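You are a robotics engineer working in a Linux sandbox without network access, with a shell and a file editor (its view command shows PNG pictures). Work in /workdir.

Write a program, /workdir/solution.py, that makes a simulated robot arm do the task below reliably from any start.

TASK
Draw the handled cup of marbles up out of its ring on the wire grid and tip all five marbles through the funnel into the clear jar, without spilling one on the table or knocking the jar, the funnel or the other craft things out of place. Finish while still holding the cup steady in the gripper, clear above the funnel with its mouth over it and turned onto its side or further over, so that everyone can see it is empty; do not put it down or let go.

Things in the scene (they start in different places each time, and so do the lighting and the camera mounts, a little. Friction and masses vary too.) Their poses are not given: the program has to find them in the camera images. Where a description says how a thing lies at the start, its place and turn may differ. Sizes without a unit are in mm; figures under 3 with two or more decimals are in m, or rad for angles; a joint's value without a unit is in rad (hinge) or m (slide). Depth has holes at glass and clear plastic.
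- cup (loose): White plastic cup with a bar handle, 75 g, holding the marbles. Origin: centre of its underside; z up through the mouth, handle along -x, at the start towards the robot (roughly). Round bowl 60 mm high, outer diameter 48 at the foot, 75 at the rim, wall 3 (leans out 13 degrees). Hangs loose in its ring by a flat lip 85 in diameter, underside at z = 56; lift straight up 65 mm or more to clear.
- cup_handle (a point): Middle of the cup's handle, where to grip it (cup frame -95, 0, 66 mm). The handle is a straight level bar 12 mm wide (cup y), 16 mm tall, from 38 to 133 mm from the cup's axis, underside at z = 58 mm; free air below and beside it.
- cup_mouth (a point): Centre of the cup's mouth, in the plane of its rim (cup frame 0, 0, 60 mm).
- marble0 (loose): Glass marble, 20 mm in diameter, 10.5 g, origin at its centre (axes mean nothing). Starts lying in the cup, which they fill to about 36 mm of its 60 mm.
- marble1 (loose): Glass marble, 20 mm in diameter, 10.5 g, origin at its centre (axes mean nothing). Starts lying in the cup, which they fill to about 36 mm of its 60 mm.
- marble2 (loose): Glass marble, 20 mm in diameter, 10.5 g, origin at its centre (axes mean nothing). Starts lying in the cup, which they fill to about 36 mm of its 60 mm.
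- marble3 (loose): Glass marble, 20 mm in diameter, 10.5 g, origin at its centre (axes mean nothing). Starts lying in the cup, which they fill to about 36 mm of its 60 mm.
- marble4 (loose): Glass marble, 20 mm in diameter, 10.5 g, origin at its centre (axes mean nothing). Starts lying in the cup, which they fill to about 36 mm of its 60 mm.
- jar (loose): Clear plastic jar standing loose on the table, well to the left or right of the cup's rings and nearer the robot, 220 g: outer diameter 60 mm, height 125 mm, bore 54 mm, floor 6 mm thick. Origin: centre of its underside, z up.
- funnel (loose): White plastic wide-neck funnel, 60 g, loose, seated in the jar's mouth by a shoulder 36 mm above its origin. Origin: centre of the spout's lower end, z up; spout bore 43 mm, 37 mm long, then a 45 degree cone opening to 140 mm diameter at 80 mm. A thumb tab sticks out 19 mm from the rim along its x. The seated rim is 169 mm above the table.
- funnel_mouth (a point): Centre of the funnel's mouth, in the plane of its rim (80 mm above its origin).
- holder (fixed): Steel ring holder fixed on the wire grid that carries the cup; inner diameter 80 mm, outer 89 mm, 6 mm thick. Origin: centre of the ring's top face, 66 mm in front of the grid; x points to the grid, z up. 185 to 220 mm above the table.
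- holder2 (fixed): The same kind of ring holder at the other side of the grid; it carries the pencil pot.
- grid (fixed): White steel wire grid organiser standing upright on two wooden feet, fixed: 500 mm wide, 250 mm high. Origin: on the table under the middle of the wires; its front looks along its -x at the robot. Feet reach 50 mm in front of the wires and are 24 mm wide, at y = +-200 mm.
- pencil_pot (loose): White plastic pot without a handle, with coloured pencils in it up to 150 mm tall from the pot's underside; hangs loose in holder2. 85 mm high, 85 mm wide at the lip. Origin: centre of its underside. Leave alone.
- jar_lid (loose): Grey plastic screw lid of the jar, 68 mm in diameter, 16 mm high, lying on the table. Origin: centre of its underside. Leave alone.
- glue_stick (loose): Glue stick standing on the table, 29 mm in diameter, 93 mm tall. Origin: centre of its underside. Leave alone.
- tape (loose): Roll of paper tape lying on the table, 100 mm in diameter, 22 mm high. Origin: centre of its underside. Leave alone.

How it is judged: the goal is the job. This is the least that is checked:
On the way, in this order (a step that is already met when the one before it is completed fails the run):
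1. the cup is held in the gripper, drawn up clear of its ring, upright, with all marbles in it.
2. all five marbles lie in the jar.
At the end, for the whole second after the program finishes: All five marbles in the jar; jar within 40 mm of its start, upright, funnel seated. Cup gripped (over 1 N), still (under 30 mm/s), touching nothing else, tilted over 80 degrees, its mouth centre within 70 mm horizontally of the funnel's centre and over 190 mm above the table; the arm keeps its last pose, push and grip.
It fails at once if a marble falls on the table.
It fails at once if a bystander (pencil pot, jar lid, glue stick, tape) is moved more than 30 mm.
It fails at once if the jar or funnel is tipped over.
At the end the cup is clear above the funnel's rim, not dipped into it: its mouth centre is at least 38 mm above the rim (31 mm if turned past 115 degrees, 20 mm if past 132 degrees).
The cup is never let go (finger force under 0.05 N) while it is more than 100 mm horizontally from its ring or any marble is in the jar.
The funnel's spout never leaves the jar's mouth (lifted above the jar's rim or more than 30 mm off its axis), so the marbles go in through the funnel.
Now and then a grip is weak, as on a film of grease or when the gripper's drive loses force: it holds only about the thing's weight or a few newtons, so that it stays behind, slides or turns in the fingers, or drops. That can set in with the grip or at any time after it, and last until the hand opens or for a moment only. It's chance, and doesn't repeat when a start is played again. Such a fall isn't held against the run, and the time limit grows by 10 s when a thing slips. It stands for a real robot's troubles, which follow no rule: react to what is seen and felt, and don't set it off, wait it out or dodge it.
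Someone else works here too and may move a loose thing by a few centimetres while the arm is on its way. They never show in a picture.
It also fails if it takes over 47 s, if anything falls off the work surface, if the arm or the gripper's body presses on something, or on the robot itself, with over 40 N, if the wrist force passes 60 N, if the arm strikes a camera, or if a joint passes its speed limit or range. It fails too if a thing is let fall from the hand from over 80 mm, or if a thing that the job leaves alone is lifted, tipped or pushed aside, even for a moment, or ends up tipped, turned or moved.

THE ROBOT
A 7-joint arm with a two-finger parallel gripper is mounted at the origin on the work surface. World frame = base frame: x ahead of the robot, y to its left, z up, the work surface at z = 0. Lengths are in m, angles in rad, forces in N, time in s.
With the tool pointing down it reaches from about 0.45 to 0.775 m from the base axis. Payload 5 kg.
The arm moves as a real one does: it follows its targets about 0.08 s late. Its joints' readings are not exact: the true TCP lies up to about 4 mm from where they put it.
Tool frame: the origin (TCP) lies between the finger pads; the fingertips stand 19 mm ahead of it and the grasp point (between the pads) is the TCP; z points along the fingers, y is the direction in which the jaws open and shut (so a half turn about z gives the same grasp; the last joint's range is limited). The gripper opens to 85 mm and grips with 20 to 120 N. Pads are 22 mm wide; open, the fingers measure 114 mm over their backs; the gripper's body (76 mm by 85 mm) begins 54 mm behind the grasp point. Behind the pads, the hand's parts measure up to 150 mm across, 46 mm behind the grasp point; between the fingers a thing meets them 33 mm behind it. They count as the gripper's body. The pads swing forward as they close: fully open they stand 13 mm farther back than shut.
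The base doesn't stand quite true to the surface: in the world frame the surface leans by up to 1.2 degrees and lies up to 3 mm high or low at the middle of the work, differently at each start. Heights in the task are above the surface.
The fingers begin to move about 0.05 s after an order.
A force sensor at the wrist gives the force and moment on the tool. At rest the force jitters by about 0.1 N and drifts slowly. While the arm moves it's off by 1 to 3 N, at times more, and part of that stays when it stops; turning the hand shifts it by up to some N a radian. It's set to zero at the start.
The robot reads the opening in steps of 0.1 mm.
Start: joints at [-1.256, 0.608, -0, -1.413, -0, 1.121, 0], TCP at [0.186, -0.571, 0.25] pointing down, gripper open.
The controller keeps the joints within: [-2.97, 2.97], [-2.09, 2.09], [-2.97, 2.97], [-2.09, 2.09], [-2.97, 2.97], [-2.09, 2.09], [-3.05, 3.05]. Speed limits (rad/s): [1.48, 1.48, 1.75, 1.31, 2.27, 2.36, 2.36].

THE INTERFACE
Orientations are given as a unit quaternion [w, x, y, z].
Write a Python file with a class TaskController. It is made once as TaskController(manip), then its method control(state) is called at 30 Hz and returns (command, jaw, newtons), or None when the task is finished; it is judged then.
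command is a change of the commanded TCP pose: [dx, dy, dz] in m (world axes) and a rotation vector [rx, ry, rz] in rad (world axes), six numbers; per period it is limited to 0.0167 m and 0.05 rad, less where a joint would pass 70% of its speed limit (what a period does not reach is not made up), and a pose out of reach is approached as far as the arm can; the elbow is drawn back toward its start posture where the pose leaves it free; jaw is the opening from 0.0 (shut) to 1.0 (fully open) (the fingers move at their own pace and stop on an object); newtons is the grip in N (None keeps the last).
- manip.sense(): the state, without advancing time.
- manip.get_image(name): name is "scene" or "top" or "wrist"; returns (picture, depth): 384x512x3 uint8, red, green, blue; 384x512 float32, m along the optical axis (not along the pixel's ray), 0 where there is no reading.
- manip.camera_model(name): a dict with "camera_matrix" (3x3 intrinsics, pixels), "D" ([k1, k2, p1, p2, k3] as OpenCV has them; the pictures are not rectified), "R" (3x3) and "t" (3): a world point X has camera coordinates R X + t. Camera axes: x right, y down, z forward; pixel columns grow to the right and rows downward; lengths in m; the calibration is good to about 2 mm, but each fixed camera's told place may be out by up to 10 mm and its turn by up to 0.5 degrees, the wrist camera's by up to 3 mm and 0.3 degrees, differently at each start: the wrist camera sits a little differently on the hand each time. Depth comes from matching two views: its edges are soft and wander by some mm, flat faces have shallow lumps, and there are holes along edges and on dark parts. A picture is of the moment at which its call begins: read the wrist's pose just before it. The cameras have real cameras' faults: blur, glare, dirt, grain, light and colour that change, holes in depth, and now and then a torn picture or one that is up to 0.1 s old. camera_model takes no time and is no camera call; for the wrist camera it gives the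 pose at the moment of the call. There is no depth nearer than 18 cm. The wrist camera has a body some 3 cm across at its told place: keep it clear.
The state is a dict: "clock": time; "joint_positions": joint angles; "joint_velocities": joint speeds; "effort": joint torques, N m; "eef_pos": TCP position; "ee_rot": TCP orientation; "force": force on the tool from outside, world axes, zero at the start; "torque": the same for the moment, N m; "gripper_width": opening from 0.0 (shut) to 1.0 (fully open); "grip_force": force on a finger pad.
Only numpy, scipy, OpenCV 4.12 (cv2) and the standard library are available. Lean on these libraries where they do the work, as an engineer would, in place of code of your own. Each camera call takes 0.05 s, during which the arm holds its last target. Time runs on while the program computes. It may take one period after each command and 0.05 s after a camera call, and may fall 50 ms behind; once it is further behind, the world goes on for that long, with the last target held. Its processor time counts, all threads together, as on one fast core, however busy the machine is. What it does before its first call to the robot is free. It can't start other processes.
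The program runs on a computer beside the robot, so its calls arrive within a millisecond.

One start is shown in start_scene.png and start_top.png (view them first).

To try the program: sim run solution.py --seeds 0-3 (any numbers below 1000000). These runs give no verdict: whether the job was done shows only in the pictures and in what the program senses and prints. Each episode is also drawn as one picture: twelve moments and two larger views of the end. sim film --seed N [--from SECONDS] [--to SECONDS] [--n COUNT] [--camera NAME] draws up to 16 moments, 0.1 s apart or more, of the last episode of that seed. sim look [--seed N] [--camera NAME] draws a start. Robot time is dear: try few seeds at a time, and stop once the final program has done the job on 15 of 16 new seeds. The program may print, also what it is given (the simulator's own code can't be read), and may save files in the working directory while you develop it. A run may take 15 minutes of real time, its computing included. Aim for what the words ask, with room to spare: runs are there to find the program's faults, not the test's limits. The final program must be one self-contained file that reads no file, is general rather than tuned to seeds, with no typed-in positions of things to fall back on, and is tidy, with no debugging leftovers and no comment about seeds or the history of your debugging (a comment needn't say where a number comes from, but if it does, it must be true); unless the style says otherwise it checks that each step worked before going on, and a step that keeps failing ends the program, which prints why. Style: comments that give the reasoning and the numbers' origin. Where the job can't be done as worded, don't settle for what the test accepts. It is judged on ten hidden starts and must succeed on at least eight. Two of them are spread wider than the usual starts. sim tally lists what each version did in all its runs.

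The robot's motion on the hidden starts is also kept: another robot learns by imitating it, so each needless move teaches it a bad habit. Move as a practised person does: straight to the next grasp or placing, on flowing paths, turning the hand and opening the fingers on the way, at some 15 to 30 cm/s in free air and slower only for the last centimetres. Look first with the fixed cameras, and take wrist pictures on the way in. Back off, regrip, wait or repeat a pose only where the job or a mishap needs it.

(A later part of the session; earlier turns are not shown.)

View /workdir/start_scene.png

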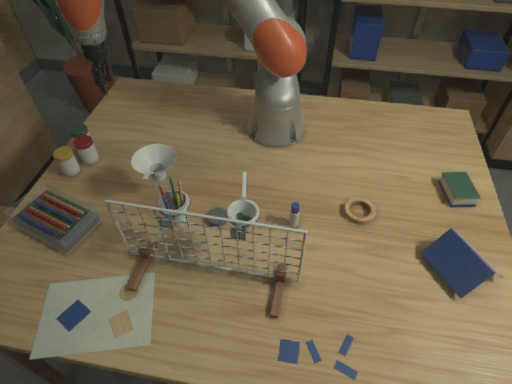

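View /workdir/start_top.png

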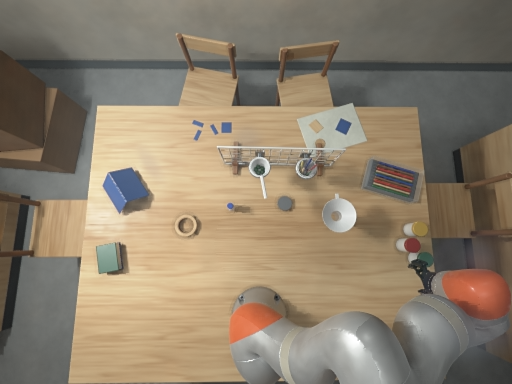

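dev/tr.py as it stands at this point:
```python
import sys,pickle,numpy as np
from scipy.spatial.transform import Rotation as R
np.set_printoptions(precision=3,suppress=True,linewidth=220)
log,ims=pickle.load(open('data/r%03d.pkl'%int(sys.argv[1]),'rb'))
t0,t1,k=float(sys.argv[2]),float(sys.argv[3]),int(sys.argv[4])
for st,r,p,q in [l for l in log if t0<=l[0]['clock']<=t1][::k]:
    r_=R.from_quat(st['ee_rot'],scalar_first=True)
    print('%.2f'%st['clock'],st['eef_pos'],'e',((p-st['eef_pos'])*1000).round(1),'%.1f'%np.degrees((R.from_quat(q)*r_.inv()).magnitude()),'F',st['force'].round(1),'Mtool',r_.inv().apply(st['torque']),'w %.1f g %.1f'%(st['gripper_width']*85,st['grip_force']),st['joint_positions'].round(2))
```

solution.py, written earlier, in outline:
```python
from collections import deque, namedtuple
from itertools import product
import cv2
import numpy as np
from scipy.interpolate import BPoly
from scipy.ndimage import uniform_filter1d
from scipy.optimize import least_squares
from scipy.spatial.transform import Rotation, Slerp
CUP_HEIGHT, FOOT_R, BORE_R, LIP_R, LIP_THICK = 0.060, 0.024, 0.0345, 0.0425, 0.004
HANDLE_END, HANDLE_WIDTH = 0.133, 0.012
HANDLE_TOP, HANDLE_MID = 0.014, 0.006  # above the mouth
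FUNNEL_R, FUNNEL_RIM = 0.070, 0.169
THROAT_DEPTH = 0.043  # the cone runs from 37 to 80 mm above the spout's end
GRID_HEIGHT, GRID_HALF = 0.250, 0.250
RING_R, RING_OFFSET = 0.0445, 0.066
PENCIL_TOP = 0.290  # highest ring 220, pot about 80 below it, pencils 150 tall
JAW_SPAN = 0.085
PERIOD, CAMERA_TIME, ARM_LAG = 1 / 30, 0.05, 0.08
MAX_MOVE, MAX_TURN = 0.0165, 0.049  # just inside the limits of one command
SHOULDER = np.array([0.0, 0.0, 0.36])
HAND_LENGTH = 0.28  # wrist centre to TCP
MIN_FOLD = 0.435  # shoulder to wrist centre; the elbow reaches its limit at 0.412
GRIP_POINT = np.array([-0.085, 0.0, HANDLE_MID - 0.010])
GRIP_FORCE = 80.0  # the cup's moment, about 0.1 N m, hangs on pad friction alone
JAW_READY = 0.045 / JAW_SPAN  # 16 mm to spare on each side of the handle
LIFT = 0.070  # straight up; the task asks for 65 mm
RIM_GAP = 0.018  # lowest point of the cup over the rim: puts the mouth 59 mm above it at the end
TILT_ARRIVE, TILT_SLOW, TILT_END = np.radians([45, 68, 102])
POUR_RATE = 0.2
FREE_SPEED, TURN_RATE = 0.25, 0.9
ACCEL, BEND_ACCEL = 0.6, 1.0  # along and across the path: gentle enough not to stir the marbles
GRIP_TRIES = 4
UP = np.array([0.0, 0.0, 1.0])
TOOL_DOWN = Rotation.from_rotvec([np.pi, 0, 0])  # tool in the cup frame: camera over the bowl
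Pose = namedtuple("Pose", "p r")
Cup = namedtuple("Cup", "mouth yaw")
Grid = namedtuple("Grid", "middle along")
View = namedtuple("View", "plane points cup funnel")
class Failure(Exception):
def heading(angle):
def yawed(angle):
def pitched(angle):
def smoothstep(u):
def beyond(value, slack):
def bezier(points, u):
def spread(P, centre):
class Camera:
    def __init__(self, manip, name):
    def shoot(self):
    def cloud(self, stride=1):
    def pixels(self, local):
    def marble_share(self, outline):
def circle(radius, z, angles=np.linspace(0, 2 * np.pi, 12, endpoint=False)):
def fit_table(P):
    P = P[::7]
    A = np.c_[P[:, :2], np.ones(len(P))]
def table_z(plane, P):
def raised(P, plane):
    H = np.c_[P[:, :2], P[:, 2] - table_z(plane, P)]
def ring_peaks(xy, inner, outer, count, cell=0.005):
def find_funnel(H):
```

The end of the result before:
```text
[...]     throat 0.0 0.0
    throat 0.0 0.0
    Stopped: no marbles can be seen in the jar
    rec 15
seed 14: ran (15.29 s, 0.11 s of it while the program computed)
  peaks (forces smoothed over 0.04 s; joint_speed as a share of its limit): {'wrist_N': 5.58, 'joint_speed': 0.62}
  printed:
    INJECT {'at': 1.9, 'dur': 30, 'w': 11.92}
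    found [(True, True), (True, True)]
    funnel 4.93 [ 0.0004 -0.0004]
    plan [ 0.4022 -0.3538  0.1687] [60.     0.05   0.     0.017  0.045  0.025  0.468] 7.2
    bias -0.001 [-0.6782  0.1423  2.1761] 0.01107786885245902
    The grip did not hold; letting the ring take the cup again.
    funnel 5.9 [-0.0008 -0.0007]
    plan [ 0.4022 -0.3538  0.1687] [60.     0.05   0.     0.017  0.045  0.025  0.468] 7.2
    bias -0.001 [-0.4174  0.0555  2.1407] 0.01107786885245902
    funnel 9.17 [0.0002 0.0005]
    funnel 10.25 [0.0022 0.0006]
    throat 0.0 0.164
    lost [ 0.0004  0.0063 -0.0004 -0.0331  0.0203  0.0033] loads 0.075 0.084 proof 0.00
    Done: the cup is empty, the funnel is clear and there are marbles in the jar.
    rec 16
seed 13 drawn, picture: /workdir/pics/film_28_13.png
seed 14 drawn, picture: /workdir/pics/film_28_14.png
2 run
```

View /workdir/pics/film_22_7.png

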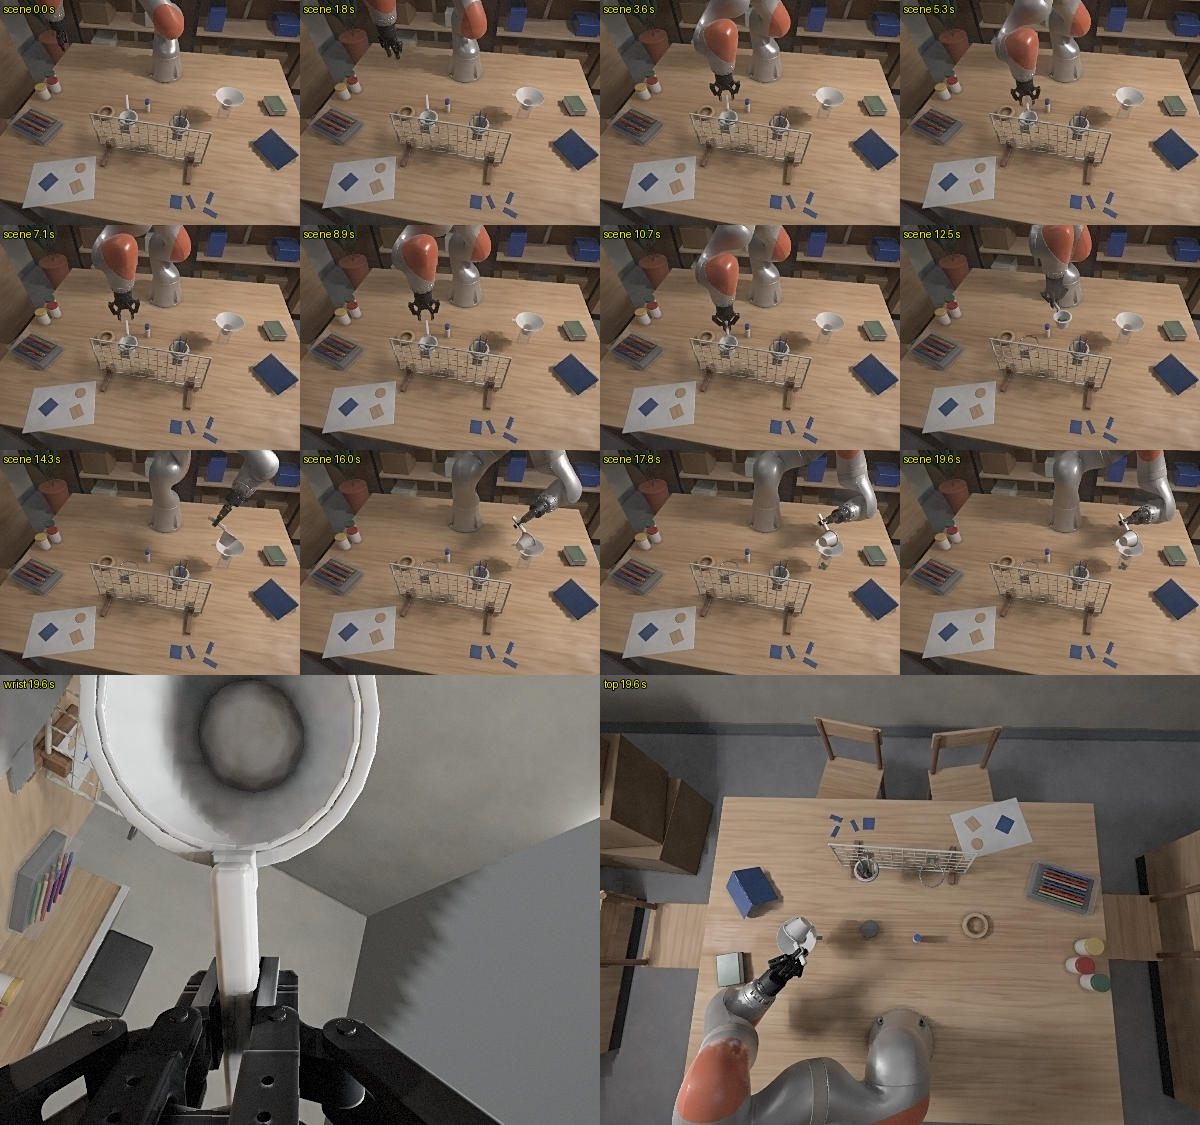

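```bash
cd /workdir; python dev/tr.py 16 5.0 6.6 1 | cut -c1-125; cat > dev/tune.py <<'E'
import sys,pickle,glob;sys.path.insert(0,'.')
from solution import *
def col(c,o):
    m=np.zeros((384,512),'u1');cv2.fillConvexPoly(m,cv2.convexHull(np.column_stack(c.pixels(o@c.model['R'].T+c.model['t']))),1)
    x=cv2.GaussianBlur(c.picture,(3,3),0)[m>0].astype(float);b=x.sum(1);return x/x[b>=np.percentile(b,60)].mean(0)
E_,F,TE,TF,WE=[],[],[],[],[]
for f in sorted(glob.glob('data/r*.pkl')):
    log,ims=pickle.load(open(f,'rb'));S=[i for i in ims if i[0]=='scene']
    class N:
        def camera_model(s,n):return cur[2]
        def get_image(s,n):return cur[3]
    cur=S[0];c=Camera(N(),'scene');c.shoot();P=c.cloud();pl=fit_table(P);xy=find_funnel(raised(P,pl));foot=np.r_[xy,table_z(pl,xy)]
    J=foot+np.vstack([circle(.035,.006),circle(.035,.036)]);T=foot+np.vstack([circle(.022,.126),circle(.04,.146)])
    E_.append(col(c,J));cur=S[-1];c.shoot();(E_ if f[6:9] in('012','015') else F).append(col(c,J));TE.append(col(c,T))
    if f[6:9]=='011':
        for cur in S:
            if 9.4<cur[1]['clock']<10.15:c.shoot();TF.append(col(c,T))
    W=[i for i in ims if i[0]=='wrist'];cur=W[-1];c=Camera(N(),'wrist');st=cur[1];w=SlipWatch(c,Pose(st['eef_pos'],Rotation.from_quat(st['ee_rot'],scalar_first=True)));c.shoot()
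    if f[6:9] not in('006','007','008','012','015'):WE.append(col(c,(w.in_camera(circle(BORE_R-.003,0),np.zeros((1,3)))[0]-c.model['t'])@c.model['R']))
for g in (1.06,1.09,1.12):
  for d in (.7,.8,.9):
    sh=lambda L:np.array([np.mean((x[:,1]>g*x[:,0]+.01)&(x[:,0]<d)) for x in L])
    print(g,d,'jar empty max %.3f full min'%sh(E_).max(),np.sort(sh(F))[:4].round(3),'throat empty %.3f'%sh(TE).max(),sh(TF).round(2),'cup empty %.3f'%sh(WE).max())
E
python dev/tune.py
```

```text
5.02 [0.571 0.119 0.209] e [ 0.1  0.  -0.2] 0.0 F [-0.1  0.2 -0.4] Mtool [-0.01   0.002 -0.006] w 21.8 g 0.0 [ 0.07  0.63  0.
5.05 [0.571 0.119 0.209] e [ 0.1  0.  -0.1] 0.0 F [ 0.1  0.1 -0. ] Mtool [-0.023  0.021 -0.   ] w 16.9 g 0.0 [ 0.07  0.63  0.
5.08 [0.571 0.119 0.209] e [ 0. -0. -0.] 0.0 F [-0.2  0.1  1. ] Mtool [ 0.108 -0.035 -0.158] w 11.9 g 10.0 [ 0.07  0.63  0.2 
5.12 [0.571 0.119 0.209] e [-0. -0. -0.] 0.0 F [-0.1 -0.2  2.4] Mtool [-0.186  0.071  0.036] w 11.1 g 77.6 [ 0.07  0.63  0.2 
5.15 [0.571 0.119 0.209] e [-0.   0.  -0.1] 0.0 F [-0.7 -0.   2.2] Mtool [-0.149 -0.039  0.032] w 11.1 g 77.6 [ 0.07  0.63  0
5.18 [0.571 0.119 0.209] e [-0.   0.   0.8] 0.0 F [-0.7  0.1  2.2] Mtool [-0.152 -0.027  0.044] w 11.1 g 77.6 [ 0.07  0.63  0
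5.27 [0.571 0.119 0.209] e [-0.   0.   1.7] 0.0 F [-0.2 -0.3  1.4] Mtool [-0.148  0.079  0.014] w 11.1 g 77.6 [ 0.08  0.63  0
5.30 [0.571 0.119 0.21 ] e [0.  0.  2.8] 0.0 F [ 0.1  0.2 -1.5] Mtool [-0.037 -0.022 -0.009] w 11.0 g 78.1 [ 0.08  0.63  0.19
5.33 [0.571 0.119 0.21 ] e [0.1 0.  4.5] 0.0 F [ 0.   0.  -1.6] Mtool [-0.026 -0.034  0.002] w 11.0 g 78.1 [ 0.08  0.63  0.19
5.37 [0.571 0.119 0.211] e [0.1 0.  6.2] 0.0 F [ 0.5 -0.3 -1.7] Mtool [-0.028  0.013  0.   ] w 11.6 g 32.3 [ 0.08  0.62  0.19
5.40 [0.571 0.119 0.212] e [0.1 0.  4.9] 0.0 F [ 0.1 -0.3 -2. ] Mtool [-0.026  0.02   0.006] w 11.7 g 17.4 [ 0.08  0.62  0.18
5.43 [0.571 0.119 0.214] e [0.1 0.  3.1] 0.0 F [-0.4 -0.3 -0.4] Mtool [-0.027  0.018  0.007] w 11.8 g 14.6 [ 0.08  0.62  0.18
5.47 [0.571 0.119 0.216] e [-0.   0.   1.5] 0.0 F [ 0.  -0.1  1.6] Mtool [0.003 0.005 0.008] w 13.1 g 0.0 [ 0.08  0.62  0.18 
5.50 [0.571 0.119 0.217] e [-0.1 -0.   0.6] 0.0 F [-0.  -0.1  1. ] Mtool [-0.003  0.011  0.006] w 17.6 g 0.0 [ 0.08  0.62  0.
5.53 [0.571 0.119 0.217] e [-0.1 -0.   0.2] 0.0 F [0.1 0.  0.2] Mtool [-0.003  0.018 -0.01 ] w 22.6 g 0.0 [ 0.09  0.62  0.18 
5.57 [0.571 0.119 0.217] e [-0.1 -0.   0.1] 0.0 F [ 0.2 -0.2 -0.1] Mtool [-0.027  0.004  0.011] w 27.5 g 0.0 [ 0.09  0.62  0.
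5.60 [0.571 0.119 0.217] e [-0. -0.  0.] 0.0 F [ 0.1 -0.1 -0.2] Mtool [-0.023  0.01  -0.003] w 32.5 g 0.0 [ 0.09  0.62  0.17 
5.63 [0.571 0.119 0.217] e [-0. -0. -0.] 0.0 F [ 0.1  0.  -0.2] Mtool [-0.032  0.002 -0.01 ] w 37.5 g 0.0 [ 0.09  0.62  0.17 
5.67 [0.571 0.119 0.217] e [-0.  -0.  -0.3] 0.0 F [ 0.2 -0.1 -0.3] Mtool [-0.029  0.004  0.005] w 42.4 g 0.0 [ 0.09  0.62  0.
5.70 [0.571 0.119 0.217] e [-0.  -0.  -1.3] 0.0 F [ 0.1 -0.1 -0.2] Mtool [-0.015  0.006  0.   ] w 44.7 g 0.0 [ 0.09  0.62  0.
5.73 [0.571 0.119 0.217] e [-0.  -0.  -2.9] 0.0 F [ 0.1 -0.1  0.3] Mtool [-0.028  0.009 -0.001] w 44.9 g 0.0 [ 0.09  0.62  0.
5.77 [0.571 0.119 0.217] e [-0.1 -0.  -4.6] 0.0 F [0.2 0.2 1. ] Mtool [-0.032 -0.007 -0.003] w 44.9 g 0.0 [ 0.1   0.62  0.16 
5.80 [0.571 0.119 0.216] e [-0.1 -0.  -5.3] 0.0 F [ 0.  -0.1  1.1] Mtool [-0.027 -0.011  0.015] w 45.1 g 0.0 [ 0.1   0.62  0.
5.83 [0.571 0.119 0.214] e [-0.1 -0.  -4.9] 0.0 F [-0.  -0.2  0.4] Mtool [-0.023  0.013  0.005] w 45.1 g 0.0 [ 0.1   0.62  0.
5.87 [0.571 0.119 0.213] e [-0.1 -0.  -3.5] 0.0 F [-0.3  0.4 -0.7] Mtool [-0.013  0.005  0.009] w 45.1 g 0.0 [ 0.1   0.62  0.
5.90 [0.571 0.119 0.211] e [-0. -0. -2.] 0.0 F [ 0.   0.2 -1.4] Mtool [-0.022  0.008  0.009] w 45.1 g 0.0 [ 0.1   0.62  0.15 
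5.98 [0.571 0.119 0.209] e [ 0.1  0.  -0.2] 0.0 F [ 0.2  0.  -0.4] Mtool [-0.019  0.01   0.001] w 45.1 g 0.0 [ 0.1   0.62  0.
6.02 [0.571 0.119 0.209] e [ 0.1  0.  -0.1] 0.0 F [ 0.2 -0.2 -0.1] Mtool [-0.014  0.004  0.003] w 43.6 g 0.0 [ 0.1   0.62  0.
6.05 [0.571 0.119 0.209] e [ 0.  0. -0.] 0.0 F [ 0.1 -0.1 -0.3] Mtool [-0.005  0.006  0.013] w 39.1 g 0.0 [ 0.11  0.62  0.15 
6.08 [0.571 0.119 0.209] e [0. 0. 0.] 0.0 F [ 0.1 -0.1  0. ] Mtool [-0.004 -0.012  0.002] w 34.3 g 0.0 [ 0.11  0.62  0.15 -1.
6.12 [0.571 0.119 0.209] e [0. 0. 0.] 0.0 F [ 0.1 -0.1  0. ] Mtool [-0.011  0.005  0.013] w 29.3 g 0.0 [ 0.11  0.62  0.14 -1.
6.15 [0.571 0.119 0.209] e [ 0. -0.  0.] 0.0 F [0.1 0.  0.1] Mtool [-0.009  0.008  0.013] w 24.4 g 0.0 [ 0.11  0.62  0.14 -1.
6.18 [0.571 0.119 0.209] e [ 0. -0.  0.] 0.0 F [ 0.  -0.1 -0.1] Mtool [-0.002  0.02   0.013] w 19.3 g 0.0 [ 0.11  0.62  0.14 
6.22 [0.571 0.119 0.209] e [0. 0. 0.] 0.0 F [ 0.2 -0.1  0.2] Mtool [ 0.     0.003 -0.005] w 14.3 g 0.0 [ 0.11  0.62  0.14 -1.
6.25 [0.571 0.119 0.209] e [-0. -0. -0.] 0.0 F [0.2 0.1 2.6] Mtool [-0.102  0.065  0.01 ] w 11.1 g 77.7 [ 0.11  0.62  0.14 -1
6.28 [0.571 0.119 0.209] e [-0.  -0.  -0.1] 0.0 F [-0.6  0.3  2.3] Mtool [-0.108 -0.022  0.026] w 11.1 g 77.7 [ 0.11  0.62  0
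6.32 [0.571 0.119 0.209] e [-0.  -0.   0.8] 0.0 F [-0.4  0.1  2.1] Mtool [-0.104 -0.01   0.014] w 11.1 g 77.7 [ 0.11  0.62  0
6.40 [0.571 0.119 0.209] e [-0.  -0.   1.7] 0.0 F [0.1 0.1 1.4] Mtool [-0.088  0.073 -0.003] w 11.1 g 77.7 [ 0.12  0.62  0.13
6.43 [0.571 0.119 0.21 ] e [0.  0.  2.8] 0.0 F [ 0.4 -0.1 -0.4] Mtool [-0.089  0.037  0.022] w 11.0 g 77.7 [ 0.12  0.62  0.13
6.47 [0.571 0.119 0.21 ] e [0.  0.  4.5] 0.0 F [-0.   0.1 -1.9] Mtool [-0.004 -0.101 -0.004] w 11.0 g 77.7 [ 0.12  0.62  0.13
6.50 [0.571 0.119 0.211] e [0.1 0.  6.3] 0.0 F [ 0.2 -0.1 -2.2] Mtool [-0.03  -0.076 -0.007] w 11.0 g 77.7 [ 0.12  0.62  0.13
6.53 [0.571 0.119 0.212] e [0.1 0.  7.6] 0.0 F [ 0.3  0.4 -2.2] Mtool [-0.023 -0.079 -0.007] w 11.0 g 77.7 [ 0.12  0.62  0.13
6.57 [0.571 0.119 0.214] e [0.1 0.  8.3] 0.0 F [-0.  -0.1 -1.9] Mtool [-0.017 -0.092 -0.001] w 11.0 g 77.7 [ 0.12  0.62  0.13
6.60 [0.571 0.119 0.216] e [0.1 0.  8.7] 0.0 F [-0.3 -0.1 -1.7] Mtool [-0.03  -0.074 -0.   ] w 11.0 g 77.7 [ 0.12  0.61  0.12
1.06 0.7 jar empty max 0.006 full min [0.011 0.028 0.048 0.051] throat empty 0.005 [0.09 0.01 0.04 0.03 0.03] cup empty 0.006
1.06 0.8 jar empty max 0.022 full min [0.016 0.041 0.055 0.084] throat empty 0.005 [0.09 0.01 0.05 0.03 0.03] cup empty 0.006
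1.06 0.9 jar empty max 0.028 full min [0.02  0.043 0.06  0.09 ] throat empty 0.007 [0.09 0.01 0.05 0.03 0.03] cup empty 0.006
1.09 0.7 jar empty max 0.000 full min [0.002 0.015 0.034 0.051] throat empty 0.005 [0.08 0.01 0.03 0.03 0.03] cup empty 0.001
1.09 0.8 jar empty max 0.004 full min [0.002 0.017 0.037 0.069] throat empty 0.005 [0.08 0.01 0.03 0.03 0.03] cup empty 0.001
1.09 0.9 jar empty max 0.006 full min [0.002 0.017 0.037 0.069] throat empty 0.005 [0.08 0.01 0.03 0.03 0.03] cup empty 0.001
1.12 0.7 jar empty max 0.000 full min [0.    0.004 0.016 0.051] throat empty 0.000 [0.06 0.   0.03 0.02 0.03] cup empty 0.001
1.12 0.8 jar empty max 0.002 full min [0.    0.004 0.016 0.056] throat empty 0.000 [0.06 0.   0.03 0.02 0.03] cup empty 0.001
1.12 0.9 jar empty max 0.004 full min [0.    0.004 0.016 0.056] throat empty 0.000 [0.06 0.   0.03 0.02 0.03] cup empty 0.001
```

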